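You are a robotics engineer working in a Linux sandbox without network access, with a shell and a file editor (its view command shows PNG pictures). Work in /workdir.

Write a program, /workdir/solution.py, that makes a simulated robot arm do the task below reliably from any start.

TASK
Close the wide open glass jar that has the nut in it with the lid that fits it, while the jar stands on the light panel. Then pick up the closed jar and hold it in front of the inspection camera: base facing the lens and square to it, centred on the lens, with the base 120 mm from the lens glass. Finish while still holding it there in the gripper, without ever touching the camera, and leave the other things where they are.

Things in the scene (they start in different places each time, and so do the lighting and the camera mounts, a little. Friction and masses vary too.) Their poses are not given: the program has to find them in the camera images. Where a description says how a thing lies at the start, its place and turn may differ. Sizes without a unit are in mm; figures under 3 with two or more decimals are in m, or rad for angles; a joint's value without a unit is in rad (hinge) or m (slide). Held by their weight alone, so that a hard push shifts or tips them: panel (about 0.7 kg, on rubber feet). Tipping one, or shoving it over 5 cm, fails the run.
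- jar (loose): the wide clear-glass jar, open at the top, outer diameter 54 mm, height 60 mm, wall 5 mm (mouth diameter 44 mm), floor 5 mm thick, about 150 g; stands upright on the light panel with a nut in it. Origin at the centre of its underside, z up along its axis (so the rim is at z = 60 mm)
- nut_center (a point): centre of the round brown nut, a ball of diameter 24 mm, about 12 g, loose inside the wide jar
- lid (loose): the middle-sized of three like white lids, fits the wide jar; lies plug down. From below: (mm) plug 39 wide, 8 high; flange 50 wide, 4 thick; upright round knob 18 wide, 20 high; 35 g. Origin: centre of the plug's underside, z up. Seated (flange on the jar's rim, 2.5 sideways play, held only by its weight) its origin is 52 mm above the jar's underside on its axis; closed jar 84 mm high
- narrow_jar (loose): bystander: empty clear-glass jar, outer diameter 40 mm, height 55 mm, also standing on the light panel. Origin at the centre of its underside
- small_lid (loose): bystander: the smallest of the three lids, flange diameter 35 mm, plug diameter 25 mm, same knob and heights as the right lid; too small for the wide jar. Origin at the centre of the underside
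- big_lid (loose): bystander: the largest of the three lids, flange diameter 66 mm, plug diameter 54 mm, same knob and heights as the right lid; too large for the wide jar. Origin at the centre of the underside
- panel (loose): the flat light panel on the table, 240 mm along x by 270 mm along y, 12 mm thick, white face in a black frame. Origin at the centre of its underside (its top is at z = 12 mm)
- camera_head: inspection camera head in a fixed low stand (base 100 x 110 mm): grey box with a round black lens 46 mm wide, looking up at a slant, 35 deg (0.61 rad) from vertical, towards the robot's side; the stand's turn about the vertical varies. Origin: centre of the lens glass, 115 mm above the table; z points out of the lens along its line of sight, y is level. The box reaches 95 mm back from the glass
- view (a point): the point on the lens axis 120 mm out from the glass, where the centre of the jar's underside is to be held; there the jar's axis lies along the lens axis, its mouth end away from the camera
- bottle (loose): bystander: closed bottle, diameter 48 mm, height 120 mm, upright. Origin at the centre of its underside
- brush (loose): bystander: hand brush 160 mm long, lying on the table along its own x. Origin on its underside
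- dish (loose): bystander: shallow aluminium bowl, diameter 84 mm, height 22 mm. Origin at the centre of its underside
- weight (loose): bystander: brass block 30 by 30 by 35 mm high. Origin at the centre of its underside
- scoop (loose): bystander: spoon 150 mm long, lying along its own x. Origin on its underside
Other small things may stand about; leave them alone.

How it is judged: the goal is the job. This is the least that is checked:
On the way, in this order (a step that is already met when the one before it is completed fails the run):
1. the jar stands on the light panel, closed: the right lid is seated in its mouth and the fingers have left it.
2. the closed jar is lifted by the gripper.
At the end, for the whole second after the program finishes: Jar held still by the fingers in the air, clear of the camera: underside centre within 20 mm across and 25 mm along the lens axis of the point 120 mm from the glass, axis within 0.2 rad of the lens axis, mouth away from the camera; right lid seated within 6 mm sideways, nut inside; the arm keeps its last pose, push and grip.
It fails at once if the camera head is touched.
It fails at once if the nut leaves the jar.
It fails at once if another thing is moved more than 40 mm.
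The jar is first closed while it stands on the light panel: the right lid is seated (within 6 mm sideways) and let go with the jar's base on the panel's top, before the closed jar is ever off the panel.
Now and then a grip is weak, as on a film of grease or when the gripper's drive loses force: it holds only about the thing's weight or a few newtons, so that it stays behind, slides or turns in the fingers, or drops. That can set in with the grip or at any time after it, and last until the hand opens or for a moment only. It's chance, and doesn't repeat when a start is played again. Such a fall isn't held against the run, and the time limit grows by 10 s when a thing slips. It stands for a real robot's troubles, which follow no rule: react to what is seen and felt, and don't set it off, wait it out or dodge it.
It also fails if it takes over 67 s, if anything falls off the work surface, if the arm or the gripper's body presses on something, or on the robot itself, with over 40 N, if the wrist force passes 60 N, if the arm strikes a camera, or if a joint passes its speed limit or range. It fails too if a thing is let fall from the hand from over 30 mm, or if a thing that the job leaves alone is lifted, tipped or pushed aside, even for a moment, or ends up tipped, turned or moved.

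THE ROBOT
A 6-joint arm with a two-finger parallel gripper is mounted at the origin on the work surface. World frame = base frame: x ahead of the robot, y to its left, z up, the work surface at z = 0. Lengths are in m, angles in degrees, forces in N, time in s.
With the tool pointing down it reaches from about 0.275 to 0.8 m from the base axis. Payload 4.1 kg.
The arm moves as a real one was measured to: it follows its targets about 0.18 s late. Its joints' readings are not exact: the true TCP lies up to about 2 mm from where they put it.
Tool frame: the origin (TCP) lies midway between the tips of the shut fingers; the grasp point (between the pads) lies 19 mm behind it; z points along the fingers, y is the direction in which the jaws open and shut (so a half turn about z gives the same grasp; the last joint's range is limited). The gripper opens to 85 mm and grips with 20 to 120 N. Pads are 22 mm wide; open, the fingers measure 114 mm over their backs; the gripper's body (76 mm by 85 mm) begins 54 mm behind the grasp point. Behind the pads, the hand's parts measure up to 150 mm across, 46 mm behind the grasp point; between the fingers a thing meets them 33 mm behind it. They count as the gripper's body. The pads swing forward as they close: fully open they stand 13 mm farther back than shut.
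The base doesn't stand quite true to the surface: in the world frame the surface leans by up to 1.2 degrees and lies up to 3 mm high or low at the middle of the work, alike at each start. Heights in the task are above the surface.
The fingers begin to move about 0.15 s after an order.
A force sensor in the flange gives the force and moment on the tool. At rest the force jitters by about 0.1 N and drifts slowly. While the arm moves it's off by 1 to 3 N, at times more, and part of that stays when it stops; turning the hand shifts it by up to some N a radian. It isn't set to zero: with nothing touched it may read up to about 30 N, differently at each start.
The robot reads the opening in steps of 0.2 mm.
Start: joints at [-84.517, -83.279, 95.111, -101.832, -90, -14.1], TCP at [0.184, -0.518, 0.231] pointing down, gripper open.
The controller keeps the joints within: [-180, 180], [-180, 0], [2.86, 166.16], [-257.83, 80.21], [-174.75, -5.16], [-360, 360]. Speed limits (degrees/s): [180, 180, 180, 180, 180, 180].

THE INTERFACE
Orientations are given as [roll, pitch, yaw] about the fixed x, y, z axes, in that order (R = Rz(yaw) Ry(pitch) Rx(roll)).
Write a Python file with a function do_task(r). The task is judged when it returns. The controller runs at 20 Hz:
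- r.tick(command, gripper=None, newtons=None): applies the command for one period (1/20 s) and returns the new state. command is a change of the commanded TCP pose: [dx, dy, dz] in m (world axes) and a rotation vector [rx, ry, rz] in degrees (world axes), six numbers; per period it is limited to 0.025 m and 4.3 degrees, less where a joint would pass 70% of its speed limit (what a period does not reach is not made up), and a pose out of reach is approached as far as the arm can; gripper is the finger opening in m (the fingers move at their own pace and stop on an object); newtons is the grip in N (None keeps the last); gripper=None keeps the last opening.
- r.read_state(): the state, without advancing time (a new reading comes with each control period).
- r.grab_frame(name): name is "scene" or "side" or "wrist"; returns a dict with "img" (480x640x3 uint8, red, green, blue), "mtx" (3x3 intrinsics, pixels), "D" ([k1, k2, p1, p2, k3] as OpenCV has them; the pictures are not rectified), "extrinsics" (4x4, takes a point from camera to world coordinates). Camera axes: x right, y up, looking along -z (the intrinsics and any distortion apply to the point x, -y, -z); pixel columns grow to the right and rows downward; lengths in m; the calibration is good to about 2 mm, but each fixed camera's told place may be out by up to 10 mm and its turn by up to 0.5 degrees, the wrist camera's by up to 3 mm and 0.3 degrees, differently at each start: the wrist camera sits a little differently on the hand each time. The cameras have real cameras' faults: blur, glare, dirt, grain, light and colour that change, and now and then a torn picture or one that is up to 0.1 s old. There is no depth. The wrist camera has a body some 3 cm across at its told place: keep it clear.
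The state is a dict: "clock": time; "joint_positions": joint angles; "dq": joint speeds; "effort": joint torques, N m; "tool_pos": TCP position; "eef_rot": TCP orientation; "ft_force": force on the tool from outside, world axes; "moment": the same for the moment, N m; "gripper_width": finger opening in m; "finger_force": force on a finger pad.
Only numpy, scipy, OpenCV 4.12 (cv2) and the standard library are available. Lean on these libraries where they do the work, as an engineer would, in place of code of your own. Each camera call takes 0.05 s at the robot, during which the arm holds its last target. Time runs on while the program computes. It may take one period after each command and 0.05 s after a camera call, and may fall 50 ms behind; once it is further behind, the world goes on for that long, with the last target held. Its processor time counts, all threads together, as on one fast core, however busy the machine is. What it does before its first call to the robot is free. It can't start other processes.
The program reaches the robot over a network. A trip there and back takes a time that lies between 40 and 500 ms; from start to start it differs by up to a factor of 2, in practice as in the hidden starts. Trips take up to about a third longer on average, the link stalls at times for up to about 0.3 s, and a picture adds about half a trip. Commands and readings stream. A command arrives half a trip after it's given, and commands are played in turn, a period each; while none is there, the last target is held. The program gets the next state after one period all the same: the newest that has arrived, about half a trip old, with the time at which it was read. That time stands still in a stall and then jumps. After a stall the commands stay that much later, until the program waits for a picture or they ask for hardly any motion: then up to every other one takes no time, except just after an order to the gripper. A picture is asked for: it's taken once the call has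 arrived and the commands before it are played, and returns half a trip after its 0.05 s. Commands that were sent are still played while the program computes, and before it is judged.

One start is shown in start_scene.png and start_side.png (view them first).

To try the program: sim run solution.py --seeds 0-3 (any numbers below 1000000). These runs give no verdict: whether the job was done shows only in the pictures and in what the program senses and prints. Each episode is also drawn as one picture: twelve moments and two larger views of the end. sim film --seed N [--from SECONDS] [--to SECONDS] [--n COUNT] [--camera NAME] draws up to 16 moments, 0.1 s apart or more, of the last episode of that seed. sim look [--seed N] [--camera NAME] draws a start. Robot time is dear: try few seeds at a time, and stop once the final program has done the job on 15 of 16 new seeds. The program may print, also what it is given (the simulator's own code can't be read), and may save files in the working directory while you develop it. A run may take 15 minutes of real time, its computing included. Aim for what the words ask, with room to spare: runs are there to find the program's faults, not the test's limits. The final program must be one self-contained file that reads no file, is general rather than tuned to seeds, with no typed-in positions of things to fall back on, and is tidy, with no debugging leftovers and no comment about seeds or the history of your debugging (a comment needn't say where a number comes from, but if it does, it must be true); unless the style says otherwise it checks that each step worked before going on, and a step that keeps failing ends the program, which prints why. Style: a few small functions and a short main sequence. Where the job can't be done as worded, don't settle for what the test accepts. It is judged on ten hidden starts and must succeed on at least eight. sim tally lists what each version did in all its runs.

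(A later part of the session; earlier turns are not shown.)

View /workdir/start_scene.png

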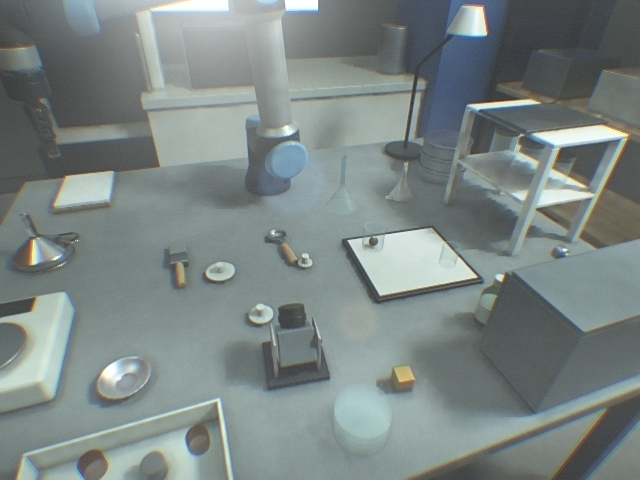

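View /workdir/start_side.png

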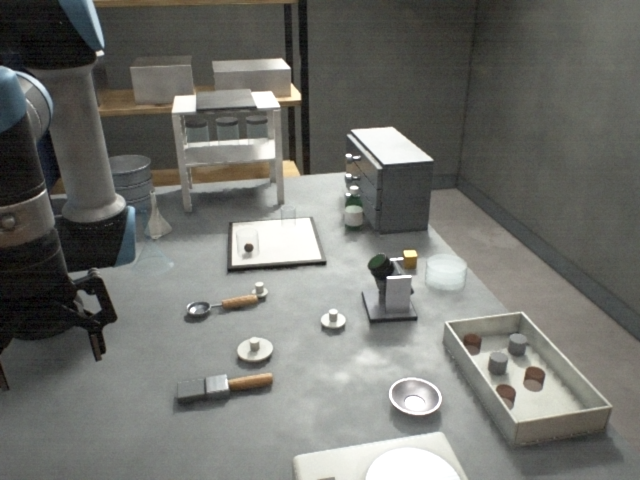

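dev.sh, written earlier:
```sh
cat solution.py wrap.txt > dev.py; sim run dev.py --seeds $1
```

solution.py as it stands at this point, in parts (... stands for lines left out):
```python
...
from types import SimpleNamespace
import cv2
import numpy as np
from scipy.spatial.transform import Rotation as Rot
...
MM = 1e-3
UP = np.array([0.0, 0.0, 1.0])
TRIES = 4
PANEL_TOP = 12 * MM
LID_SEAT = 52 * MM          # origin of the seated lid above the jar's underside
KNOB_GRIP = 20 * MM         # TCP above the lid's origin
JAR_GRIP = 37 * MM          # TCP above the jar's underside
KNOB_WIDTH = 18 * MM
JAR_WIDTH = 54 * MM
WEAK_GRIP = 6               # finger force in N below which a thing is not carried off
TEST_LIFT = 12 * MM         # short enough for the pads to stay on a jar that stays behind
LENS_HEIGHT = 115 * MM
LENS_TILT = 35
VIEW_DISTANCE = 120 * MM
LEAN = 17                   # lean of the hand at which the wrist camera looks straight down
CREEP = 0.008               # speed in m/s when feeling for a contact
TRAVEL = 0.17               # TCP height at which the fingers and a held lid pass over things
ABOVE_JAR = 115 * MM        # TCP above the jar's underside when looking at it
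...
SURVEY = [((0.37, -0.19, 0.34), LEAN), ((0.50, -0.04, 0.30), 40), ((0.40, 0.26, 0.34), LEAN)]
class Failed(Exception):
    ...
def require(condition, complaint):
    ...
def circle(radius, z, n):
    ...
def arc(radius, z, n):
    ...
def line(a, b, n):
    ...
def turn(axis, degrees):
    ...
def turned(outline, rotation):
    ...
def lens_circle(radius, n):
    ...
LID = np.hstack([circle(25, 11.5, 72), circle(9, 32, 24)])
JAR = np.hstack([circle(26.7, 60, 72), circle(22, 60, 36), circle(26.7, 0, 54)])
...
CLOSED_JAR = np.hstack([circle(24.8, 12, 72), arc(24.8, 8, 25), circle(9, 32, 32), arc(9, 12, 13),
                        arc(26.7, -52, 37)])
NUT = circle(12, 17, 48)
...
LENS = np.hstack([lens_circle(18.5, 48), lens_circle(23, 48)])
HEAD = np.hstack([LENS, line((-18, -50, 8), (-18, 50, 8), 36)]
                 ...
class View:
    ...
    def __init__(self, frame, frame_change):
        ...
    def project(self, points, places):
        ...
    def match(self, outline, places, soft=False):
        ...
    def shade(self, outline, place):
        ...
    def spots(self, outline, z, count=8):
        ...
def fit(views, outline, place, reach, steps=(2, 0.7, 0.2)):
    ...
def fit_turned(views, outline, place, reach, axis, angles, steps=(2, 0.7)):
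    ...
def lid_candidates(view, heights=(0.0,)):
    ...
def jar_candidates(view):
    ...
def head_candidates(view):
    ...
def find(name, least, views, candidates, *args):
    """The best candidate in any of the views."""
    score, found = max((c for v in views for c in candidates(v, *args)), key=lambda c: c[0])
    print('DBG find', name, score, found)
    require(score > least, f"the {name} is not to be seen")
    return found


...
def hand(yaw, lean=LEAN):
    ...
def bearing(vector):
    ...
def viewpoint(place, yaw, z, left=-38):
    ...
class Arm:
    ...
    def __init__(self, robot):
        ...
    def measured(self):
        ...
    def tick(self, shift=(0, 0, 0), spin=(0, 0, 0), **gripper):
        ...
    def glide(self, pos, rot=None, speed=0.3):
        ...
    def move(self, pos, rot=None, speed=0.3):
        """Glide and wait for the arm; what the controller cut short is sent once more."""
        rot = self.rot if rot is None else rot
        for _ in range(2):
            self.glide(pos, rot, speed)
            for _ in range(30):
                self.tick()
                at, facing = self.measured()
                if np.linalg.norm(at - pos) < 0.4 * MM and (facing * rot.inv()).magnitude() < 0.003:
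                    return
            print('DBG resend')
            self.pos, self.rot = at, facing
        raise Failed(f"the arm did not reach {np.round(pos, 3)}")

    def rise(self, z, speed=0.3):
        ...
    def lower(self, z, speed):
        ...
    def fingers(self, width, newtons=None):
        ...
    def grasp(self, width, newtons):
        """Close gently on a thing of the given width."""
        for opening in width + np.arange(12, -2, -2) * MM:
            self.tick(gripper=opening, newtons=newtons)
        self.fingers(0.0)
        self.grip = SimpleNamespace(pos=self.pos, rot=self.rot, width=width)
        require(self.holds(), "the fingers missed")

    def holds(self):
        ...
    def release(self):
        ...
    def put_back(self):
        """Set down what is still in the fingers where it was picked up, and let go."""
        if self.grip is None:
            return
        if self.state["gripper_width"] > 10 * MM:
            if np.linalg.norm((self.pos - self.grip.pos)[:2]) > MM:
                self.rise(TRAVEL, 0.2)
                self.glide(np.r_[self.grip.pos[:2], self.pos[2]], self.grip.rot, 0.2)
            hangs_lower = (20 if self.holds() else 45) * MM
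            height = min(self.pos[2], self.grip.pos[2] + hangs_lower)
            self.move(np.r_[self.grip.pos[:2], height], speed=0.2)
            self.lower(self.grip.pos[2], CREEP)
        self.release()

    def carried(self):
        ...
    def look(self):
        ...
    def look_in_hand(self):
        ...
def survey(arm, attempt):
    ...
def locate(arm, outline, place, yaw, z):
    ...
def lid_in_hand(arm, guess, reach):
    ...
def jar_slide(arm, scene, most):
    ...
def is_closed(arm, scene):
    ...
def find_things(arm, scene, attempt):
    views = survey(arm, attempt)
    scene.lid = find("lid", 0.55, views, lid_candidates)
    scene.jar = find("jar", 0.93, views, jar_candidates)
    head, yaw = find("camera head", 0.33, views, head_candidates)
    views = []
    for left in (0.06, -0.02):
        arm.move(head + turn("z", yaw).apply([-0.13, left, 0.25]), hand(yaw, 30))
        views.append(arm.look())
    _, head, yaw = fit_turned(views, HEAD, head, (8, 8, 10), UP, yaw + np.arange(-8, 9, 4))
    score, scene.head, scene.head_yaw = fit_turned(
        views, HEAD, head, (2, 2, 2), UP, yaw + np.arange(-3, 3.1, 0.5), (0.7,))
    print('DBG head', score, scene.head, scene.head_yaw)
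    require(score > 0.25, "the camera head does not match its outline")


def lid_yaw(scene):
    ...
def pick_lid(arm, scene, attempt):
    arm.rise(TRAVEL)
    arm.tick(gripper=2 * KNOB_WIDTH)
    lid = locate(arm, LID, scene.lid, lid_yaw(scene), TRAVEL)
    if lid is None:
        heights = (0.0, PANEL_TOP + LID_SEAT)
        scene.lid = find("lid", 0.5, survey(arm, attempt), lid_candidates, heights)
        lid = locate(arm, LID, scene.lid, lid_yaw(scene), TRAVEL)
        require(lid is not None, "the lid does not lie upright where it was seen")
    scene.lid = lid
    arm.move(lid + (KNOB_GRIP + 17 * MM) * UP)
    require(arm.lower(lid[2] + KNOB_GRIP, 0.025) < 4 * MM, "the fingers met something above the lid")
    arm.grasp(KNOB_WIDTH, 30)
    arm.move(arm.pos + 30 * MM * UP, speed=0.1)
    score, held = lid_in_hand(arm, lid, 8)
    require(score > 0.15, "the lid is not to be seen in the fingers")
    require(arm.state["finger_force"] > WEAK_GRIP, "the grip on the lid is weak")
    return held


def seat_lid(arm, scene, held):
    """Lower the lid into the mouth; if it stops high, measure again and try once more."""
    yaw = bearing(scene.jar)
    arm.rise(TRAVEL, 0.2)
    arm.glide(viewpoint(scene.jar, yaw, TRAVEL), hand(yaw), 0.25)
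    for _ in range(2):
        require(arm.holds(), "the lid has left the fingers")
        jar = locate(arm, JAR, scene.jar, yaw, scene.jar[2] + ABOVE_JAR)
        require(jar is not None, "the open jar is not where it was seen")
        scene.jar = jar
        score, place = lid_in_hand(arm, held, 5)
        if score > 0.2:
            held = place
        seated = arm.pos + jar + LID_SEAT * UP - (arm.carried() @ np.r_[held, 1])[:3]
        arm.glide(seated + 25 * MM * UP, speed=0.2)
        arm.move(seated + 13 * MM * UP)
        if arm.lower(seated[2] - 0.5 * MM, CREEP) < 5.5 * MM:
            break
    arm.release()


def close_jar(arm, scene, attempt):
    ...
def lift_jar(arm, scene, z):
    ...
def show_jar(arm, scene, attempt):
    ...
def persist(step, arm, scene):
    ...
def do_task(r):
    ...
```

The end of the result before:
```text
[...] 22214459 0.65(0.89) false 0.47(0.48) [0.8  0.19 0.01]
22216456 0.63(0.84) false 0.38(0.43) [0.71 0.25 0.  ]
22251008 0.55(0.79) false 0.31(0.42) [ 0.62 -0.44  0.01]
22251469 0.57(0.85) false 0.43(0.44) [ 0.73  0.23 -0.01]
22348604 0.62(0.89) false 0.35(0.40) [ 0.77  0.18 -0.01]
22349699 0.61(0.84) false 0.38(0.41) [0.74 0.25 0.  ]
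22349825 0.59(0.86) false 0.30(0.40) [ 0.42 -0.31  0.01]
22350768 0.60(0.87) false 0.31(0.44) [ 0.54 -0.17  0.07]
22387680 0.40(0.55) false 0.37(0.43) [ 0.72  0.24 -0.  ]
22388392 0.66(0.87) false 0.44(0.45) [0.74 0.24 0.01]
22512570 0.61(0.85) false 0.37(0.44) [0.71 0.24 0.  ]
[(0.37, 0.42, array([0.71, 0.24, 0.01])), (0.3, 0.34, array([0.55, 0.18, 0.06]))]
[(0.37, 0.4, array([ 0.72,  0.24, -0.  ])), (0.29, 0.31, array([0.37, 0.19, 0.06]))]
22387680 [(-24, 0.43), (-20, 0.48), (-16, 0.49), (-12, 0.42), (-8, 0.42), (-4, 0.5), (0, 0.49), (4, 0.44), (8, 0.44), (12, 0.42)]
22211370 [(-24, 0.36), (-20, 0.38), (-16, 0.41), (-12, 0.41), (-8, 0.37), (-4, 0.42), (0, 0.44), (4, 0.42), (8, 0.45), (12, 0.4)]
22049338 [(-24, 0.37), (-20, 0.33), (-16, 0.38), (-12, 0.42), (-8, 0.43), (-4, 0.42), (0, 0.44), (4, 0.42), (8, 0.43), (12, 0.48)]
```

```bash
cd /workdir; python3 - <<'E'
s=open('solution.py').read()
def rep(a,b):
    global s
    assert s.count(a)==1,a;s=s.replace(a,b)
rep('''        if self.state["gripper_width"] > 10 * MM:''','''        self.fingers(0.0)
        if self.state["gripper_width"] > 10 * MM:''')
rep('find("lid", 0.55,','find("lid", LID_MATCH,')
rep('find("lid", 0.5,','find("lid", LID_MATCH,')
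rep('WEAK_GRIP = ','LID_MATCH = 0.6             # least score at which a round thing is taken for the lid\nWEAK_GRIP = ')
rep('CREEP) < 5.5 * MM:','CREEP) < 5.5 * MM or not arm.holds():')
open('solution_dbg.py','w').write(s)
s=''.join(l for l in s.splitlines(True) if "print('DBG" not in l)
open('solution.py','w').write(s)
E
cat solution.py; sim run solution.py --seeds 100-103
```

```text
"""Close the wide jar with its lid and hold it in front of the inspection camera.

Things are found by fitting outline models to wrist-camera pictures. The lid in the hand
and the jar are measured with the same hand orientation, so that the error in the
camera's mounting cancels when the one is put into the other.
"""
from types import SimpleNamespace

import cv2
import numpy as np
from scipy.spatial.transform import Rotation as Rot

cv2.setNumThreads(1)

MM = 1e-3
UP = np.array([0.0, 0.0, 1.0])
TRIES = 4
PANEL_TOP = 12 * MM
LID_SEAT = 52 * MM          # origin of the seated lid above the jar's underside
KNOB_GRIP = 20 * MM         # TCP above the lid's origin
JAR_GRIP = 37 * MM          # TCP above the jar's underside
KNOB_WIDTH = 18 * MM
JAR_WIDTH = 54 * MM
LID_MATCH = 0.6             # least score at which a round thing is taken for the lid
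WEAK_GRIP = 6               # finger force in N below which a thing is not carried off
TEST_LIFT = 12 * MM         # short enough for the pads to stay on a jar that stays behind
LENS_HEIGHT = 115 * MM
LENS_TILT = 35
VIEW_DISTANCE = 120 * MM
LEAN = 17                   # lean of the hand at which the wrist camera looks straight down
CREEP = 0.008               # speed in m/s when feeling for a contact
TRAVEL = 0.17               # TCP height at which the fingers and a held lid pass over things
ABOVE_JAR = 115 * MM        # TCP above the jar's underside when looking at it
# TCP positions and leans from which the wrist camera sweeps the table.
SURVEY = [((0.37, -0.19, 0.34), LEAN), ((0.50, -0.04, 0.30), 40), ((0.40, 0.26, 0.34), LEAN)]


class Failed(Exception):
    """A step did not work."""


def require(condition, complaint):
    if not condition:
        raise Failed(complaint)


# ---------------------------------------------------------------- outline models
# An outline is an array [points, tangents] in the thing's own frame; arguments are in mm.

def circle(radius, z, n):
    a = np.arange(n) * 2 * np.pi / n
    points = np.c_[radius * np.cos(a), radius * np.sin(a), np.full(n, z)]
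    return np.stack([points * MM, np.c_[-np.sin(a), np.cos(a), np.zeros(n)]])


def arc(radius, z, n):
    """The part of a circle that faces +x."""
    return np.roll(circle(radius, z, 3 * n), n // 2, axis=1)[:, :n]


def line(a, b, n):
    along = np.subtract(b, a) / np.linalg.norm(np.subtract(b, a))
    return np.stack([np.linspace(a, b, n) * MM, np.tile(along, (n, 1))])


def turn(axis, degrees):
    return Rot.from_euler(axis, degrees, degrees=True)


def turned(outline, rotation):
    return outline @ rotation.as_matrix().T


def lens_circle(radius, n):
    ring = turned(circle(radius, 0, n), turn("y", -LENS_TILT))
    ring[0] += LENS_HEIGHT * UP
    return ring


LID = np.hstack([circle(25, 11.5, 72), circle(9, 32, 24)])
JAR = np.hstack([circle(26.7, 60, 72), circle(22, 60, 36), circle(26.7, 0, 54)])
# The closed jar as seen in the hand, in the lid's frame.
CLOSED_JAR = np.hstack([circle(24.8, 12, 72), arc(24.8, 8, 25), circle(9, 32, 32), arc(9, 12, 13),
                        arc(26.7, -52, 37)])
NUT = circle(12, 17, 48)
# The head's frame is on the table under the lens, x pointing away from where it looks.
LENS = np.hstack([lens_circle(18.5, 48), lens_circle(23, 48)])
HEAD = np.hstack([LENS, line((-18, -50, 8), (-18, 50, 8), 36)]
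                 + [line((-15, y, 8), (35, y, 8), 18) for y in (-55, 55)]
                 + [line((18, y, 96), (61, y, 96), 12) for y in (-39, -35, 35, 39)])


# ---------------------------------------------------------------- seeing

class View:
    """A picture, turned into a map of edge directions that does not depend on contrast."""

    def __init__(self, frame, frame_change):
        pose = frame_change @ np.array(frame["extrinsics"])
        self.eye = pose[:3, 3]
        self.to_pixels = np.array(frame["mtx"]) @ (pose[:3, :3] * [1, -1, -1]).T
        image = np.sqrt(cv2.medianBlur(frame["img"], 3).astype("f4") + 4)
        self.rgb = cv2.GaussianBlur(image, (0, 0), 1.0)
        gx, gy = (cv2.Sobel(self.rgb, -1, *d, scale=1 / 8) for d in ((1, 0), (0, 1)))
        xx, yy, xy = (cv2.transform(g, np.ones((1, 3))) for g in (gx * gx, gy * gy, gx * gy))
        power = xx + yy
        norm = cv2.dilate(power, np.ones((5, 5))) + 4 * np.median(power[::4, ::4]) + 1e-4
        self.edges = np.dstack([(xx - yy) / norm, 2 * xy / norm])
        self.soft_edges = cv2.GaussianBlur(self.edges, (0, 0), 1.5)

    def project(self, points, places):
        a = ((places - self.eye) @ self.to_pixels.T).astype("f4")
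        b = (points @ self.to_pixels.T).astype("f4")
        u, v, w = (a[:, None, i] + b[:, i] for i in range(3))
        return u / w, v / w

    def match(self, outline, places, soft=False):
        """How well the outline lies along edges at each place: 0 by chance, 1 at best."""
        u, v = self.project(outline[0], places)
        u2, v2 = self.project(outline[0] + MM * outline[1], places)
        du, dv = u2 - u, v2 - v
        e = cv2.remap(self.soft_edges if soft else self.edges, u, v, cv2.INTER_LINEAR)
        along = e[..., 0] * (dv * dv - du * du) - 2 * e[..., 1] * du * dv
        return (along / (du * du + dv * dv + 1e-9)).mean(1)

    def shade(self, outline, place):
        """Median log colour along an outline."""
        u, v = self.project(outline[0], place[None])
        rgb = cv2.remap(self.rgb, u, v, cv2.INTER_LINEAR, borderMode=cv2.BORDER_REPLICATE)
        return np.log(np.median(rgb[0], axis=0))

    def spots(self, outline, z, count=8):
        """The likeliest places of the outline at height z, from the whole picture."""
        u, v = np.meshgrid(np.arange(0, 640, 3), np.arange(0, 400, 3))
        rays = np.c_[u.ravel(), v.ravel(), np.ones(u.size)] @ np.linalg.inv(self.to_pixels).T
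        middle = outline[0].mean(0)
        places = self.eye - middle + rays * (z + middle[2] - self.eye[2]) / rays[:, 2:]
        score = self.match(outline[:, ::3], places, soft=True).reshape(u.shape)
        peaks = np.flatnonzero(score == cv2.dilate(score, np.ones((9, 9))))
        return places[peaks[np.argsort(-score.ravel()[peaks])[:count]]]


def fit(views, outline, place, reach, steps=(2, 0.7, 0.2)):
    """(score, place) of the best match within reach (mm per axis) of a place."""
    for step in steps:
        axes = [np.arange(-round(r / step), round(r / step) + 1) * step * MM for r in reach]
        places = place + np.stack(np.meshgrid(*axes), -1).reshape(-1, 3)
        score = np.mean([v.match(outline, places, soft=step > 1) for v in views], axis=0)
        place, reach = places[score.argmax()], np.minimum(reach, 1.2 * step)
    return score.max(), place


def fit_turned(views, outline, place, reach, axis, angles, steps=(2, 0.7)):
    """(score, place, angle) of the best match among several turns of the outline."""
    turns = [Rot.from_rotvec(np.multiply(axis, a), degrees=True) for a in angles]
    fits = [fit(views, turned(outline, t), place, reach, steps) for t in turns]
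    return max((f + (a,) for f, a in zip(fits, angles)), key=lambda f: f[0])


def lid_candidates(view, heights=(0.0,)):
    for place in np.vstack([view.spots(LID, z) for z in heights]):
        score, place = fit([view], LID, place, (4, 4, 12), (2, 0.7))
        white = view.shade(circle(20, 12, 24), place) - view.shade(circle(30, 12, 24), place)
        yield score + np.clip(white.min(), -0.2, 0.1), place


def jar_candidates(view):
    """Dark balls with a pale brown spot and a jar's outline around them."""
    for place in view.spots(NUT, PANEL_TOP, 12):
        nut, place = fit([view], NUT, place, (2, 2, 0), (0.7,))
        around = view.shade(circle(17, 17, 24), place)
        dark = around - view.shade(circle(9, 17, 24), place)
        spot = view.shade(circle(3, 27, 24), place) - around
        jar, _ = fit([view], JAR, place, (12, 12, 0), (2, 0.7))
        yield nut + jar + np.clip(dark[2], -0.3, 0.25) + np.clip(spot[0] - spot[2], 0, 0.15), place


def head_candidates(view):
    for place in view.spots(LENS, 0.0, 5):
        score, place, yaw = fit_turned([view], HEAD, place, (4, 4, 0), UP, range(-60, 61, 5))
        red, green, blue = view.shade(lens_circle(12, 24), place)
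        yield score + np.clip(green - max(red, blue), -0.1, 0.1), (place, yaw)


def find(name, least, views, candidates, *args):
    """The best candidate in any of the views."""
    score, found = max((c for v in views for c in candidates(v, *args)), key=lambda c: c[0])
    require(score > least, f"the {name} is not to be seen")
    return found


# ---------------------------------------------------------------- moving

def hand(yaw, lean=LEAN):
    """Fingers down, leaning outwards along the heading yaw, on which side the camera is."""
    return turn("z", yaw) * turn("y", -lean) * turn("x", 180)


def bearing(vector):
    return np.degrees(np.arctan2(vector[1], vector[0]))


def viewpoint(place, yaw, z, left=-38):
    """TCP position from which a place is seen ahead of the fingers; left is in mm."""
    return np.r_[place[:2], z] + turn("z", yaw).apply([-70, left, 0]) * MM


class Arm:
    """The robot, the pose it was last commanded to and, while it holds a thing, the grip."""

    def __init__(self, robot):
        self.robot = robot
        self.state = robot.read_state()
        self.pos, self.rot = self.measured()
        self.grip = None

    def measured(self):
        return np.array(self.state["tool_pos"]), turn("xyz", self.state["eef_rot"])

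    def tick(self, shift=(0, 0, 0), spin=(0, 0, 0), **gripper):
        self.state = self.robot.tick([*shift, *spin], **gripper)
        self.pos = self.pos + shift
        self.rot = Rot.from_rotvec(spin, degrees=True) * self.rot
        return self.state

    def glide(self, pos, rot=None, speed=0.3):
        """Send a smooth straight move, without waiting for the arm to arrive."""
        shift = pos - self.pos
        spin = np.zeros(3) if rot is None else (rot * self.rot.inv()).as_rotvec(degrees=True)
        cruise = np.linalg.norm(shift) / speed
        seconds = max(cruise, np.sqrt(cruise), np.linalg.norm(spin) / 50)
        t = np.linspace(0, 1, int(seconds * 20) + 2)
        for share in np.diff(t * t * (3 - 2 * t)):
            self.tick(shift * share, spin * share)

    def move(self, pos, rot=None, speed=0.3):
        """Glide and wait for the arm; what the controller cut short is sent once more."""
        rot = self.rot if rot is None else rot
        for _ in range(2):
            self.glide(pos, rot, speed)
            for _ in range(30):
                self.tick()
                at, facing = self.measured()
                if np.linalg.norm(at - pos) < 0.4 * MM and (facing * rot.inv()).magnitude() < 0.003:
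                    return
            self.pos, self.rot = at, facing
        raise Failed(f"the arm did not reach {np.round(pos, 3)}")

    def rise(self, z, speed=0.3):
        if self.pos[2] < z:
            self.glide(np.r_[self.pos[:2], z], speed=speed)

    def lower(self, z, speed):
        """Go down to z, or until something pushes back; returns how far short it stopped."""
        rest = np.mean([self.tick()["ft_force"] for _ in range(3)], axis=0)
        for _ in range(int((self.pos[2] - z) / speed * 20) + 30):
            force = self.tick(-UP * np.clip(self.pos[2] - z, 0, speed / 20))["ft_force"]
            height = self.measured()[0][2]
            if np.linalg.norm(force - rest) > 5:
                self.tick(UP * (height - self.pos[2]))
                break
            if height < z + 0.3 * MM:
                break
        return height - z

    def fingers(self, width, newtons=None):
        """Order an opening and wait until the fingers have stopped."""
        states = [self.tick(gripper=width, newtons=newtons)]
        for _ in range(50):
            states.append(self.tick())
            clocks = [s["clock"] for s in states]
            recent = [s["gripper_width"] for s in states[-4:]]
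            if (len(states) > 10 and clocks[-1] > max(clocks[0] + 0.55, clocks[-4] + 0.1)
                    and np.ptp(recent) < 0.3 * MM):
                break

    def grasp(self, width, newtons):
        """Close gently on a thing of the given width."""
        for opening in width + np.arange(12, -2, -2) * MM:
            self.tick(gripper=opening, newtons=newtons)
        self.fingers(0.0)
        self.grip = SimpleNamespace(pos=self.pos, rot=self.rot, width=width)
        require(self.holds(), "the fingers missed")

    def holds(self):
        return -4.5 * MM < self.state["gripper_width"] - self.grip.width < 3 * MM

    def release(self):
        self.fingers(self.grip.width + 22 * MM)
        self.grip = None

    def put_back(self):
        """Set down what is still in the fingers where it was picked up, and let go."""
        if self.grip is None:
            return
        self.fingers(0.0)
        if self.state["gripper_width"] > 10 * MM:
            if np.linalg.norm((self.pos - self.grip.pos)[:2]) > MM:
                self.rise(TRAVEL, 0.2)
                self.glide(np.r_[self.grip.pos[:2], self.pos[2]], self.grip.rot, 0.2)
            hangs_lower = (20 if self.holds() else 45) * MM
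            height = min(self.pos[2], self.grip.pos[2] + hangs_lower)
            self.move(np.r_[self.grip.pos[:2], height], speed=0.2)
            self.lower(self.grip.pos[2], CREEP)
        self.release()

    def carried(self):
        """The transform by which a firmly held thing has moved since it was gripped."""
        rotation = self.rot * self.grip.rot.inv()
        matrix = np.eye(4)
        matrix[:3, :3] = rotation.as_matrix()
        matrix[:3, 3] = self.pos - rotation.apply(self.grip.pos)
        return matrix

    def look(self):
        return View(self.robot.grab_frame("wrist"), np.eye(4))

    def look_in_hand(self):
        """A view in which a firmly held thing is still where it was gripped."""
        return View(self.robot.grab_frame("wrist"), np.linalg.inv(self.carried()))


# ---------------------------------------------------------------- measuring

def survey(arm, attempt):
    """Pictures of the whole work area, from other places at each attempt."""
    arm.rise(TRAVEL)
    views = []
    for pos, lean in SURVEY:
        arm.move(np.add(pos, [(0, -0.05, 0.05, 0)[attempt], 0, 0]), hand(0, lean))
        views.append(arm.look())
    return views


def locate(arm, outline, place, yaw, z):
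    """A thing's exact place from close pictures, more of them if it is faint; None if unseen."""
    arm.rise(z)
    views = []
    for lefts, least in (((-38, 22), 0.3), ((52, -8), 0.18)):
        for left in lefts:
            arm.move(viewpoint(place, yaw, z, left), hand(yaw))
            views.append(arm.look())
        score, found = fit(views, outline, place, (16, 16, 12))
        if score > least:
            return found
        if score < 0.12:
            break
    return None


def lid_in_hand(arm, guess, reach):
    """(score, place) of the held lid, as if the hand were back where it closed.

    Too little of it shows to tell its height, which is left to the sense of touch.
    """
    require(arm.holds(), "the lid has left the fingers")
    score, place = fit([arm.look_in_hand()], LID, guess, (reach, reach, 0))
    return score, place


def jar_slide(arm, scene, most):
    """How far the held jar has slid out of the fingers; fails if it has turned or lost its lid."""
    require(arm.holds(), "the jar has left the fingers")
    ahead, jaws, _ = arm.grip.rot.as_matrix().T
    outline = turned(CLOSED_JAR, turn("z", bearing(ahead)))
    for _ in range(2):
        score, lid, angle = fit_turned([arm.look_in_hand()], outline, scene.lid - 6 * MM * UP,
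                                       (8, 8, 10), jaws, range(-15, 16, 3), (1.3, 0.4))
        slide = max(scene.lid[2] - lid[2], 0)
        if score > 0.18 and slide < most and abs(angle) < 8:
            return slide
    raise Failed("the jar or its lid has slid or turned")


def is_closed(arm, scene):
    """Look whether the lid lies at its seat's height in the jar, and note where it is."""
    seat = scene.jar + LID_SEAT * UP
    lid = locate(arm, LID, seat, bearing(seat), scene.jar[2] + ABOVE_JAR)
    if lid is None:
        return False
    scene.lid = lid
    if abs(lid[2] - seat[2]) > 3 * MM:
        return False
    if np.linalg.norm((lid - seat)[:2]) > 3.5 * MM:
        scene.jar[:2] = lid[:2]
    return True


# ---------------------------------------------------------------- the steps

def find_things(arm, scene, attempt):
    views = survey(arm, attempt)
    scene.lid = find("lid", LID_MATCH, views, lid_candidates)
    scene.jar = find("jar", 0.93, views, jar_candidates)
    head, yaw = find("camera head", 0.33, views, head_candidates)
    views = []
    for left in (0.06, -0.02):
        arm.move(head + turn("z", yaw).apply([-0.13, left, 0.25]), hand(yaw, 30))
        views.append(arm.look())
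    _, head, yaw = fit_turned(views, HEAD, head, (8, 8, 10), UP, yaw + np.arange(-8, 9, 4))
    score, scene.head, scene.head_yaw = fit_turned(
        views, HEAD, head, (2, 2, 2), UP, yaw + np.arange(-3, 3.1, 0.5), (0.7,))
    require(score > 0.25, "the camera head does not match its outline")


def lid_yaw(scene):
    """Heading for taking the lid: near the camera head, the hand leans away from that."""
    to_head = scene.head - scene.lid
    return np.clip(bearing(to_head if np.linalg.norm(to_head) < 0.2 else scene.lid), -60, 60)


def pick_lid(arm, scene, attempt):
    arm.rise(TRAVEL)
    arm.tick(gripper=2 * KNOB_WIDTH)
    lid = locate(arm, LID, scene.lid, lid_yaw(scene), TRAVEL)
    if lid is None:
        heights = (0.0, PANEL_TOP + LID_SEAT)
        scene.lid = find("lid", LID_MATCH, survey(arm, attempt), lid_candidates, heights)
        lid = locate(arm, LID, scene.lid, lid_yaw(scene), TRAVEL)
        require(lid is not None, "the lid does not lie upright where it was seen")
    scene.lid = lid
    arm.move(lid + (KNOB_GRIP + 17 * MM) * UP)
    require(arm.lower(lid[2] + KNOB_GRIP, 0.025) < 4 * MM, "the fingers met something above the lid")
    arm.grasp(KNOB_WIDTH, 30)
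    arm.move(arm.pos + 30 * MM * UP, speed=0.1)
    score, held = lid_in_hand(arm, lid, 8)
    require(score > 0.15, "the lid is not to be seen in the fingers")
    require(arm.state["finger_force"] > WEAK_GRIP, "the grip on the lid is weak")
    return held


def seat_lid(arm, scene, held):
    """Lower the lid into the mouth; if it stops high, measure again and try once more."""
    yaw = bearing(scene.jar)
    arm.rise(TRAVEL, 0.2)
    arm.glide(viewpoint(scene.jar, yaw, TRAVEL), hand(yaw), 0.25)
    for _ in range(2):
        require(arm.holds(), "the lid has left the fingers")
        jar = locate(arm, JAR, scene.jar, yaw, scene.jar[2] + ABOVE_JAR)
        require(jar is not None, "the open jar is not where it was seen")
        scene.jar = jar
        score, place = lid_in_hand(arm, held, 5)
        if score > 0.2:
            held = place
        seated = arm.pos + jar + LID_SEAT * UP - (arm.carried() @ np.r_[held, 1])[:3]
        arm.glide(seated + 25 * MM * UP, speed=0.2)
        arm.move(seated + 13 * MM * UP)
        if arm.lower(seated[2] - 0.5 * MM, CREEP) < 5.5 * MM or not arm.holds():
            break
    arm.release()


def close_jar(arm, scene, attempt):
    seat_lid(arm, scene, pick_lid(arm, scene, attempt))
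    require(is_closed(arm, scene), "the lid is not seated")


def lift_jar(arm, scene, z):
    jar = scene.jar
    arm.tick(gripper=85 * MM)
    arm.glide(jar + 0.1 * UP, hand(bearing(jar), 0))
    arm.move(jar + (JAR_GRIP + 13 * MM) * UP)
    require(arm.lower(jar[2] + JAR_GRIP, 0.025) < 4 * MM, "the fingers met something above the jar")
    arm.grasp(JAR_WIDTH, 70)
    for height in (arm.pos[2] + TEST_LIFT, z):
        arm.move(np.r_[arm.pos[:2], height], speed=0.13)
        jar_slide(arm, scene, 7.5 * MM)
        require(arm.state["finger_force"] > WEAK_GRIP, "the grip on the jar is weak")


def show_jar(arm, scene, attempt):
    """Hold the jar on the lens axis, with one finger under it so that its weight can't turn it."""
    if attempt and not is_closed(arm, scene):
        close_jar(arm, scene, attempt)
    lens = turn("z", scene.head_yaw) * turn("y", -LENS_TILT)
    axis = lens.apply(UP)
    goal = scene.head + LENS_HEIGHT * UP + (VIEW_DISTANCE + JAR_GRIP) * axis
    lift_jar(arm, scene, goal[2])
    slide = 0.0
    for _ in range(3):
        arm.move(goal + slide * axis, lens * hand(90, 0), 0.2)
        allowed_for, slide = slide, jar_slide(arm, scene, 12 * MM)
        if slide < allowed_for + 4 * MM:
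            return
    raise Failed("the jar keeps sliding")


def persist(step, arm, scene):
    """Repeat a step until it works, a few times at most."""
    for attempt in range(TRIES):
        try:
            return step(arm, scene, attempt)
        except Failed as why:
            print(f"{step.__name__}, try {attempt + 1}: {why}")
            arm.put_back()
    raise Failed(f"{step.__name__} keeps failing")


def do_task(r):
    arm, scene = Arm(r), SimpleNamespace()
    try:
        for step in (find_things, close_jar, show_jar):
            persist(step, arm, scene)
        print("The closed jar is in front of the inspection camera.")
    except Failed as why:
        print(f"Stopped: {why}")
seed 100: ran (42.54 s, 0.48 s of it while the program computed)
  peaks (forces smoothed over 0.04 s; joint_speed as a share of its limit): {'wrist_N': 11.02, 'joint_speed': 0.53}
  printed:
    The closed jar is in front of the inspection camera.
seed 101: ran (39.42 s, 0.49 s of it while the program computed)
  peaks (forces smoothed over 0.04 s; joint_speed as a share of its limit): {'wrist_N': 10.0, 'joint_speed': 0.45}
  printed:
    The closed jar is in front of the inspection camera.
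seed 102: ran (42.6 s, 0.52 s of it while the program computed)
  peaks (forces smoothed over 0.04 s; joint_speed as a share of its limit): {'wrist_N': 7.77, 'joint_speed': 0.61}
  printed:
    The closed jar is in front of the inspection camera.
seed 103: ran (43.58 s, 0.54 s of it while the program computed)
  peaks (forces smoothed over 0.04 s; joint_speed as a share of its limit): {'wrist_N': 12.41, 'joint_speed': 0.45}
  printed:
    The closed jar is in front of the inspection camera.
seed 100 drawn, picture: /workdir/pics/film_28_100.png
seed 101 drawn, picture: /workdir/pics/film_28_101.png
seed 102 drawn, picture: /workdir/pics/film_28_102.png
seed 103 drawn, picture: /workdir/pics/film_28_103.png
4 run
```

```bash
cd /workdir; sim run solution.py --seeds 104-109 | grep -v drawn; cat > ends.py <<'E'
import cv2,glob,sys,numpy as np,os
I=[]
for s in eval(sys.argv[1]):
    f=max(glob.glob(f'pics/film_*_{s}.png'),key=os.path.getmtime);m=cv2.imread(f)[675:];m=cv2.resize(m,None,fx=.8,fy=.8,interpolation=cv2.INTER_AREA);cv2.putText(m,str(s),(5,50),0,1,(0,255,255),2);I.append(m)
cv2.imwrite('a.png',np.vstack([np.hstack(I[i:i+2]) for i in range(0,len(I),2)]))
E
python3 ends.py "range(100,110)"
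```

View /workdir/a.png

```text
seed 104: ran (41.09 s, 0.45 s of it while the program computed)
  peaks (forces smoothed over 0.04 s; joint_speed as a share of its limit): {'wrist_N': 11.05, 'joint_speed': 0.49}
  printed:
    The closed jar is in front of the inspection camera.
seed 105: ran (42.92 s, 0.48 s of it while the program computed)
  peaks (forces smoothed over 0.04 s; joint_speed as a share of its limit): {'wrist_N': 17.02, 'joint_speed': 0.45}
  printed:
    The closed jar is in front of the inspection camera.
seed 106: ran (47.47 s, 0.54 s of it while the program computed)
  peaks (forces smoothed over 0.04 s; joint_speed as a share of its limit): {'wrist_N': 10.6, 'joint_speed': 0.49}
  printed:
    close_jar, try 1: the lid has left the fingers
    The closed jar is in front of the inspection camera.
seed 107: ran (49.52 s, 0.53 s of it while the program computed)
  peaks (forces smoothed over 0.04 s; joint_speed as a share of its limit): {'wrist_N': 8.93, 'joint_speed': 0.5}
  printed:
    close_jar, try 1: the lid has left the fingers
    The closed jar is in front of the inspection camera.
seed 108: ran (39.63 s, 0.48 s of it while the program computed)
  peaks (forces smoothed over 0.04 s; joint_speed as a share of its limit): {'wrist_N': 13.51, 'joint_speed': 0.49}
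  printed:
    The closed jar is in front of the inspection camera.
seed 109: ran (39.84 s, 0.4 s of it while the program computed)
  peaks (forces smoothed over 0.04 s; joint_speed as a share of its limit): {'wrist_N': 10.34, 'joint_speed': 0.52}
  printed:
    The closed jar is in front of the inspection camera.
6 run
```

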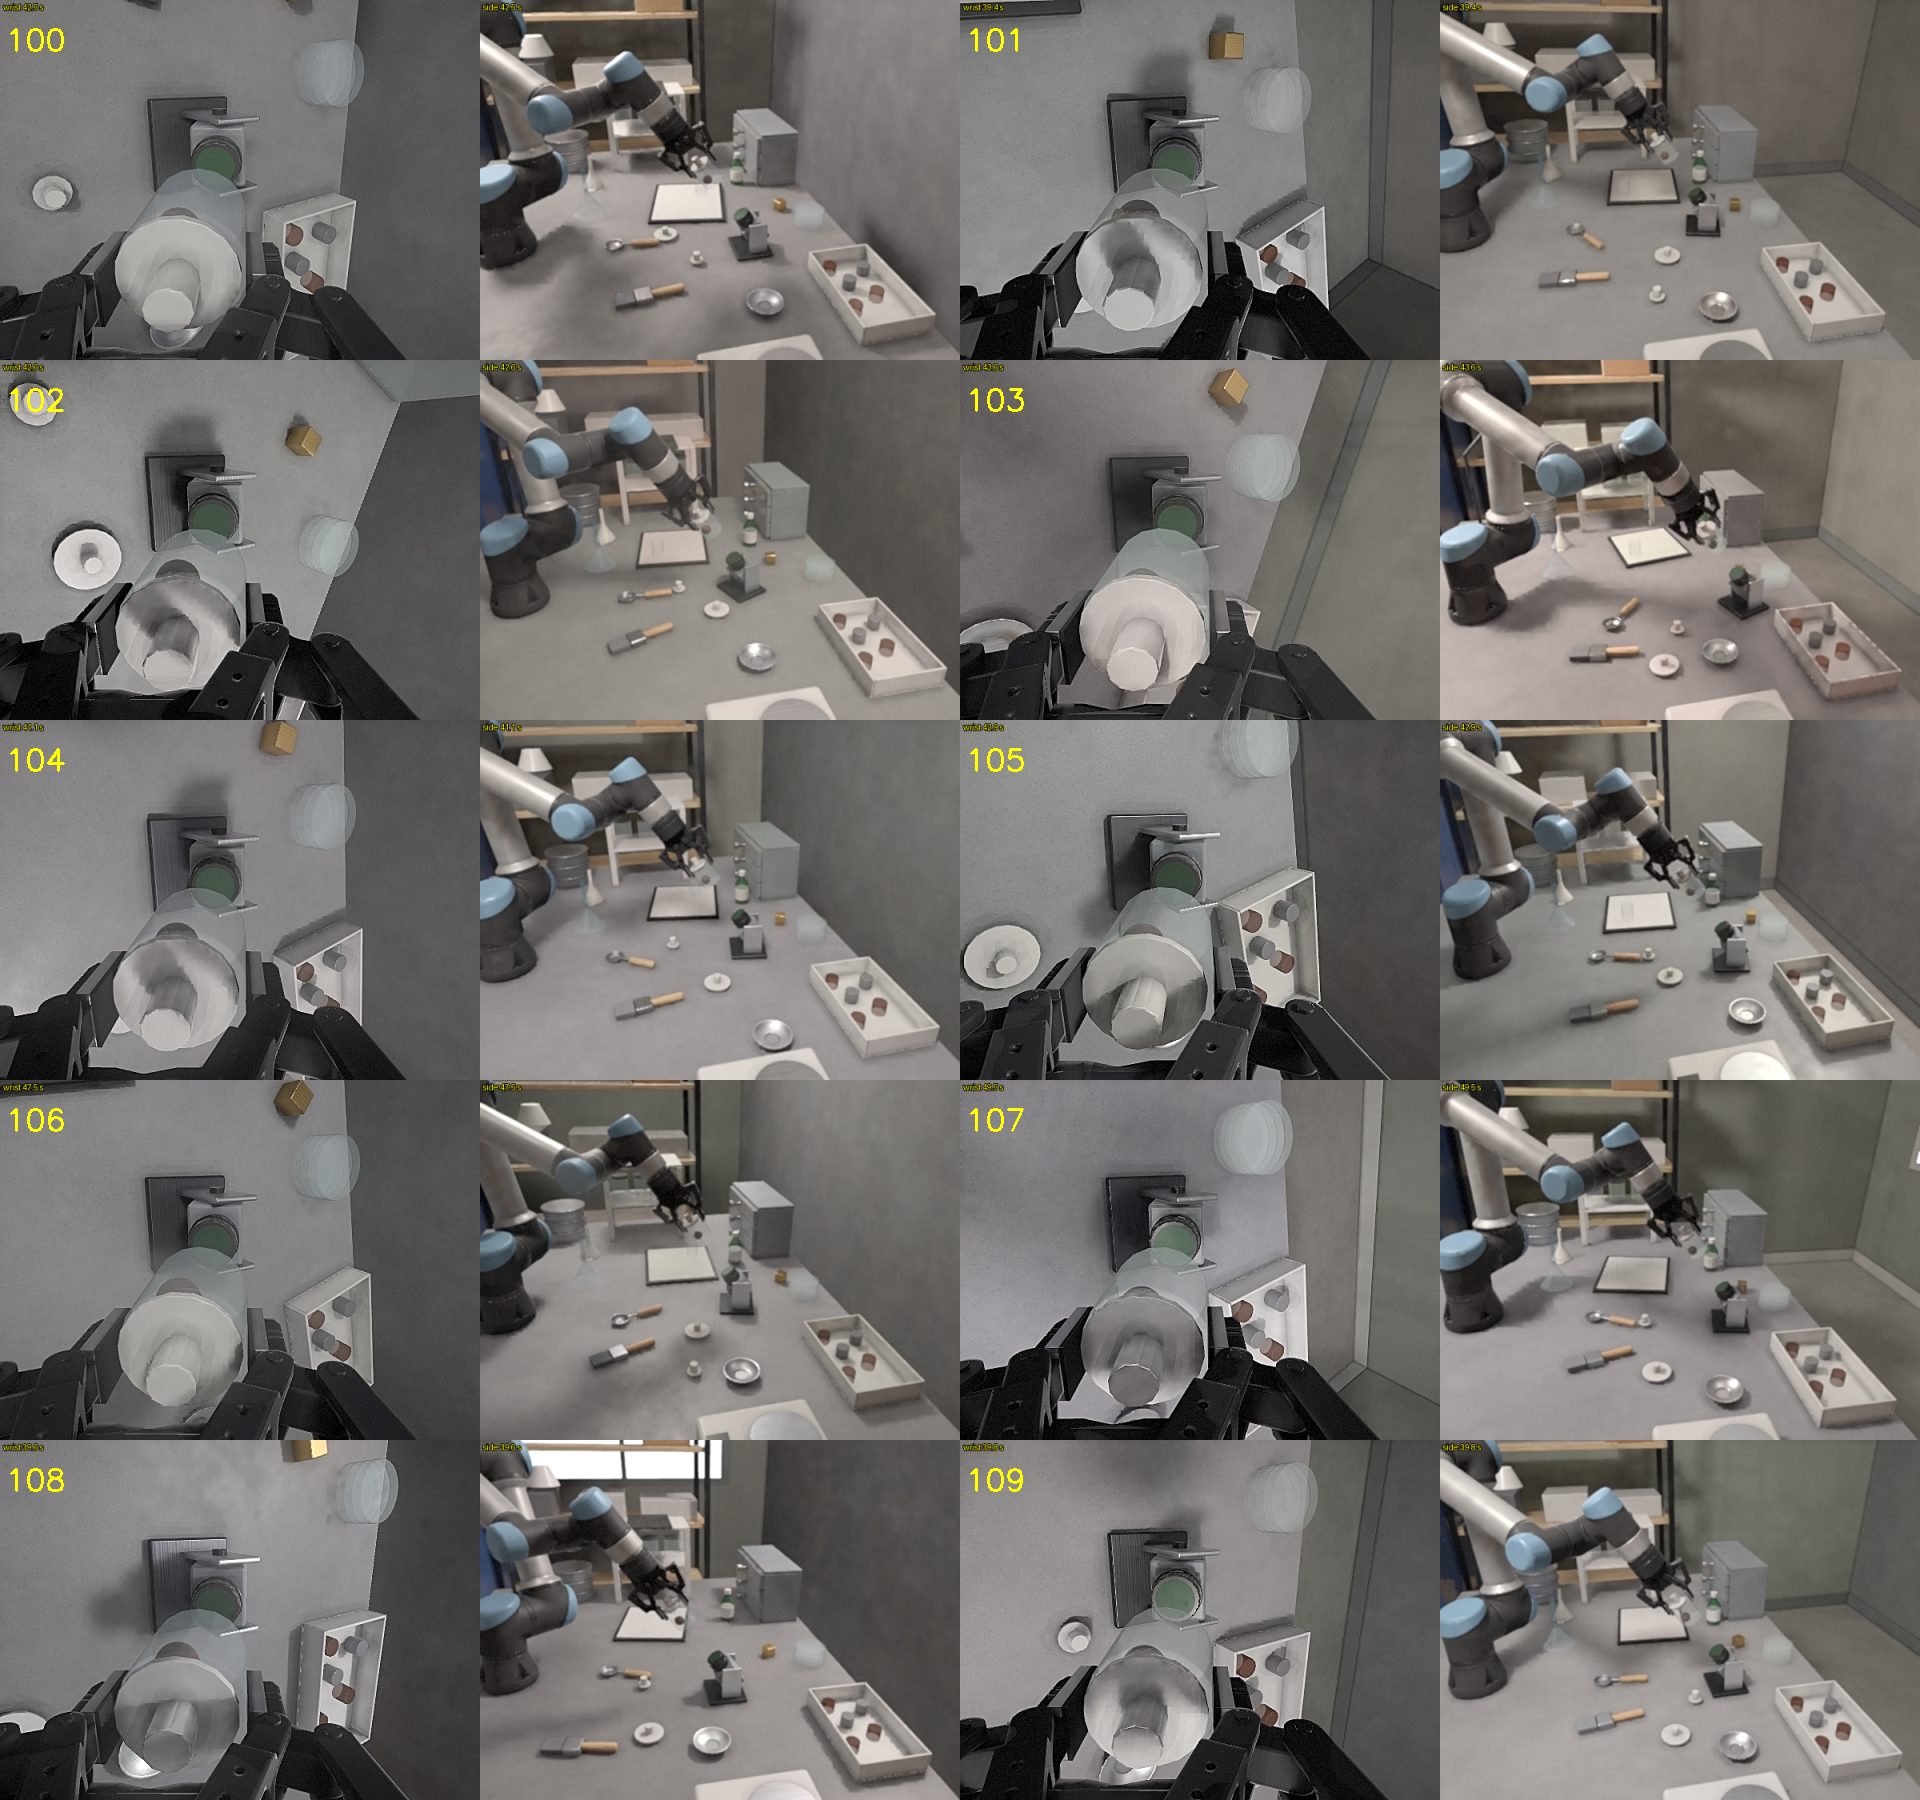

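```bash
cd /workdir; sim run solution.py --seeds 110-115 | grep -v drawn; python3 ends.py "range(110,116)"; sim film --seed 107 --from 14 --to 26 --n 12 --camera wrist; sim tally | tail -12
```

View /workdir/a.png

```text
seed 110: ran (42.28 s, 0.5 s of it while the program computed)
  peaks (forces smoothed over 0.04 s; joint_speed as a share of its limit): {'wrist_N': 7.98, 'joint_speed': 0.53}
  printed:
    The closed jar is in front of the inspection camera.
seed 111: ran (41.98 s, 0.47 s of it while the program computed)
  peaks (forces smoothed over 0.04 s; joint_speed as a share of its limit): {'wrist_N': 11.5, 'joint_speed': 0.54}
  printed:
    The closed jar is in front of the inspection camera.
seed 112: ran (41.16 s, 0.45 s of it while the program computed)
  peaks (forces smoothed over 0.04 s; joint_speed as a share of its limit): {'wrist_N': 8.77, 'joint_speed': 0.49}
  printed:
    The closed jar is in front of the inspection camera.
seed 113: ran (44.72 s, 0.49 s of it while the program computed)
  peaks (forces smoothed over 0.04 s; joint_speed as a share of its limit): {'wrist_N': 10.93, 'joint_speed': 0.51}
  printed:
    The closed jar is in front of the inspection camera.
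seed 114: ran (40.78 s, 0.46 s of it while the program computed)
  peaks (forces smoothed over 0.04 s; joint_speed as a share of its limit): {'wrist_N': 11.42, 'joint_speed': 0.48}
  printed:
    The closed jar is in front of the inspection camera.
seed 115: ran (42.55 s, 0.49 s of it while the program computed)
  peaks (forces smoothed over 0.04 s; joint_speed as a share of its limit): {'wrist_N': 8.19, 'joint_speed': 0.45}
  printed:
    The closed jar is in front of the inspection camera.
6 run
picture: /workdir/pics/part_0_107.png
version 1, probe.py: 1 runs, on seeds 1; peak wrist force 1 N, highest fall 0 mm, largest shift of a thing to be left alone 0 mm
version 2, probe.py: 5 runs, on seeds 1-5; peak wrist force 2 N, highest fall 0 mm, largest shift of a thing to be left alone 0 mm
version 3, dev.py: 2 runs, on seeds 1-2; peak wrist force 12 N, highest fall 0 mm, largest shift of a thing to be left alone 0 mm
version 4, dev.py: 4 runs, on seeds 3-6; peak wrist force 15 N, highest fall 0 mm, largest shift of a thing to be left alone 0 mm
version 5, dev.py: 5 runs, on seeds 5,7-10; peak wrist force 18 N, highest fall 3 mm, largest shift of a thing to be left alone 0 mm
version 6, dev.py: 6 runs, on seeds 11-16; peak wrist force 34 N, highest fall 0 mm, largest shift of a thing to be left alone 0 mm
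version 7, dev.py: 1 runs, on seeds 16; peak wrist force 2 N, highest fall 102 mm, largest shift of a thing to be left alone 0 mm
version 8, solution.py as it stands: 16 runs, on seeds 100-115; peak wrist force 17 N, highest fall 1 mm, largest shift of a thing to be left alone 0 mm
```

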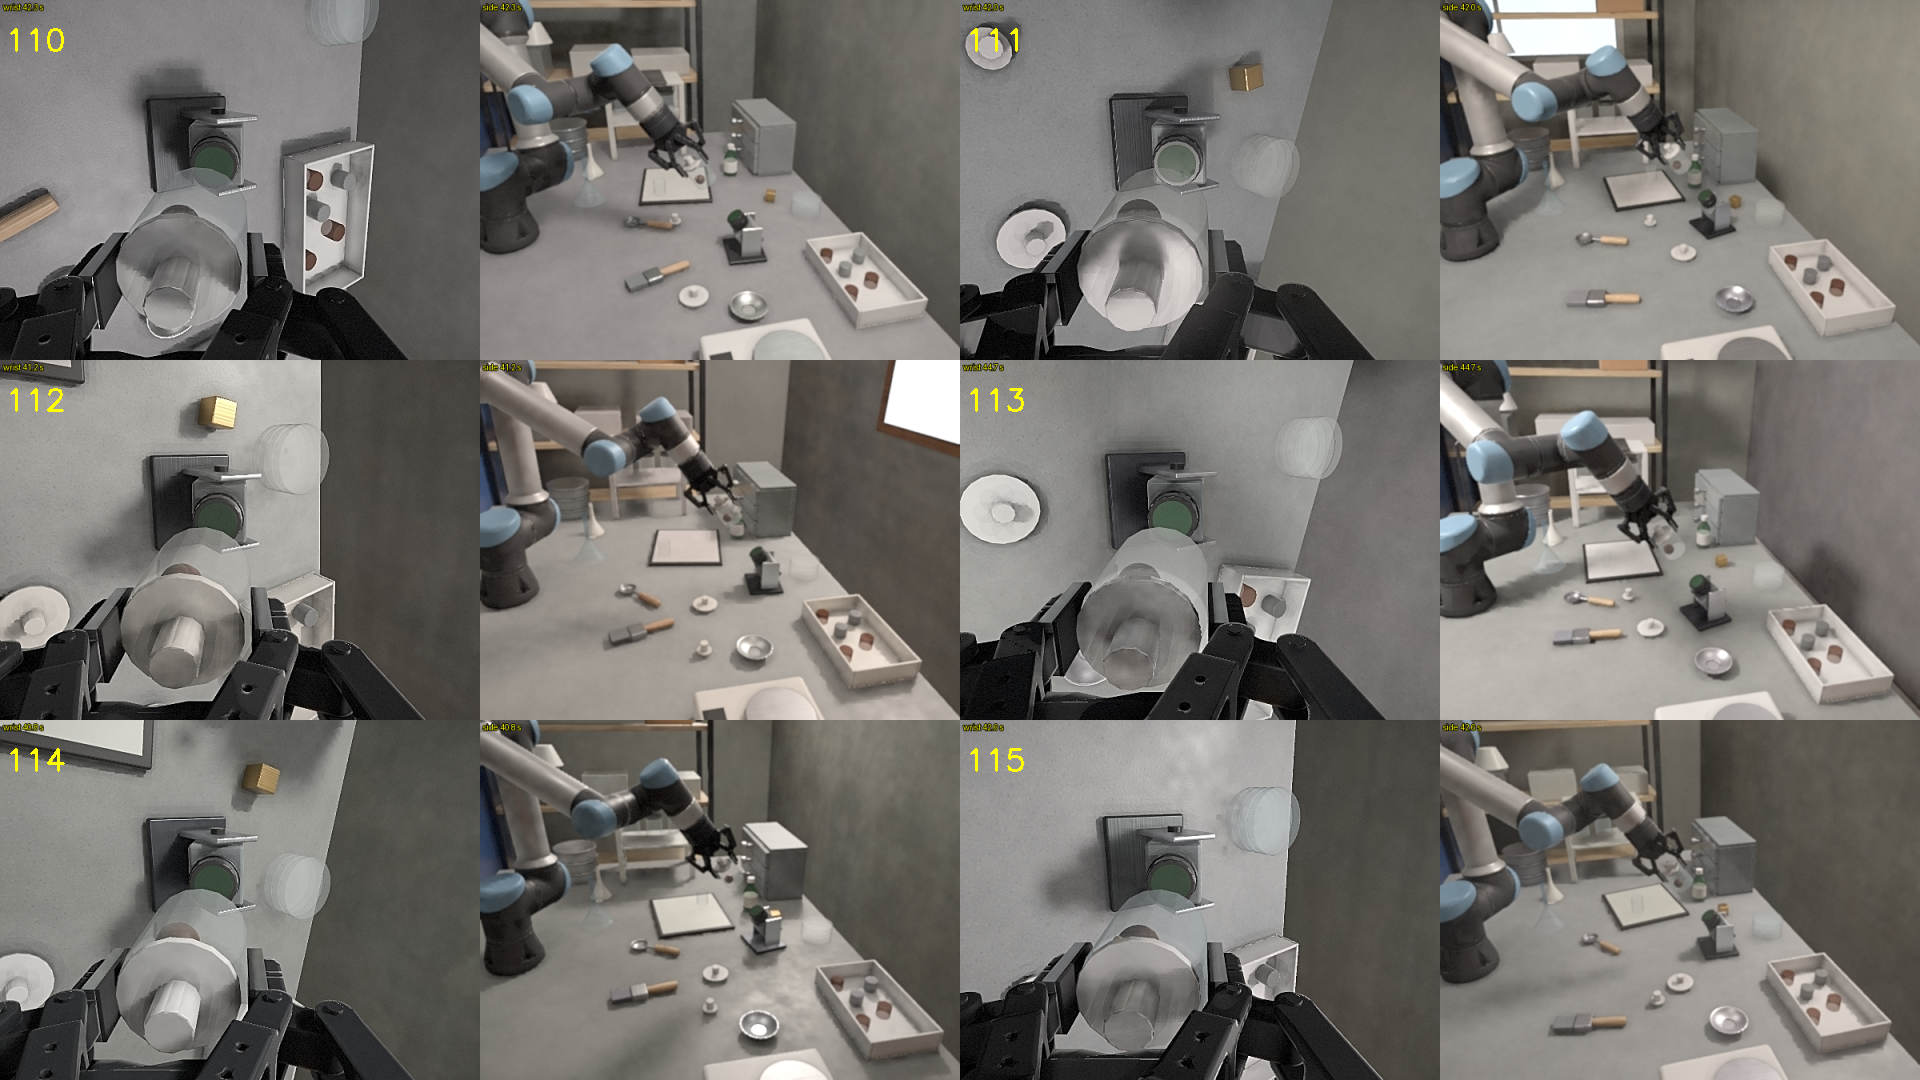

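View /workdir/pics/part_0_107.png

```bash
cd /workdir; rm -rf t*.py vis.py probe.py dev.py dev.sh wrap.txt show.py ff.py ends.py solution_dbg.py a.png b.png c.png data __pycache__; ls; grep -ci "dbg\|seed" solution.py
```

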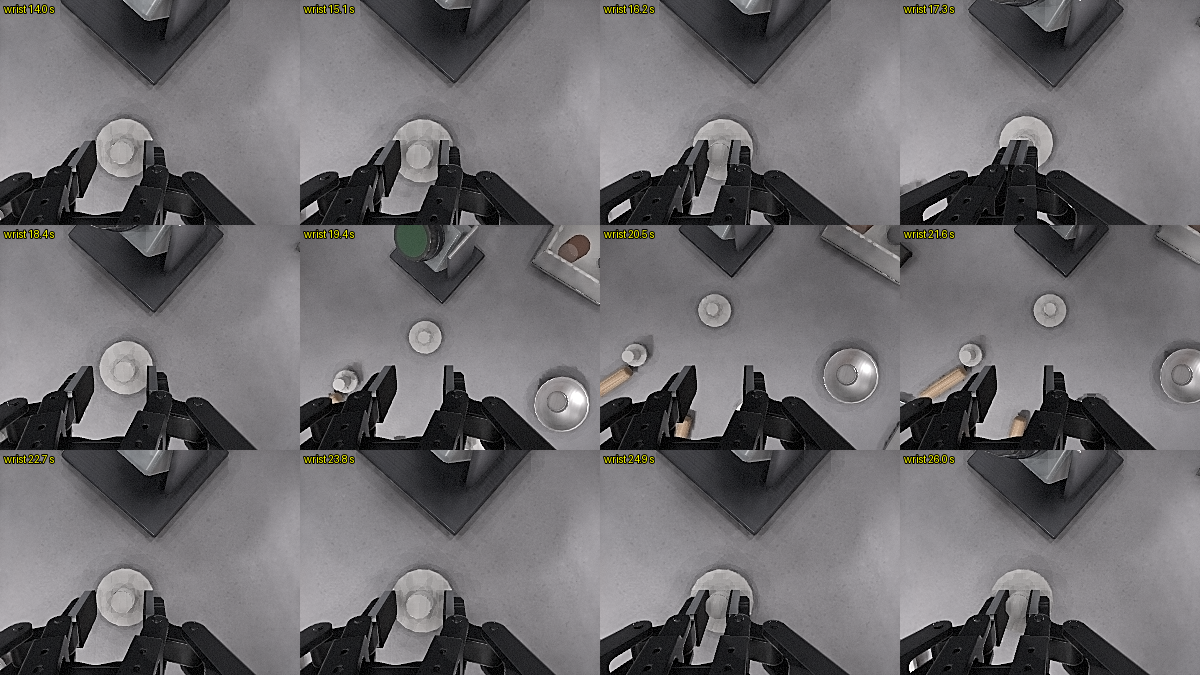

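```text
pics
solution.py
start_scene.png
start_side.png
0
```

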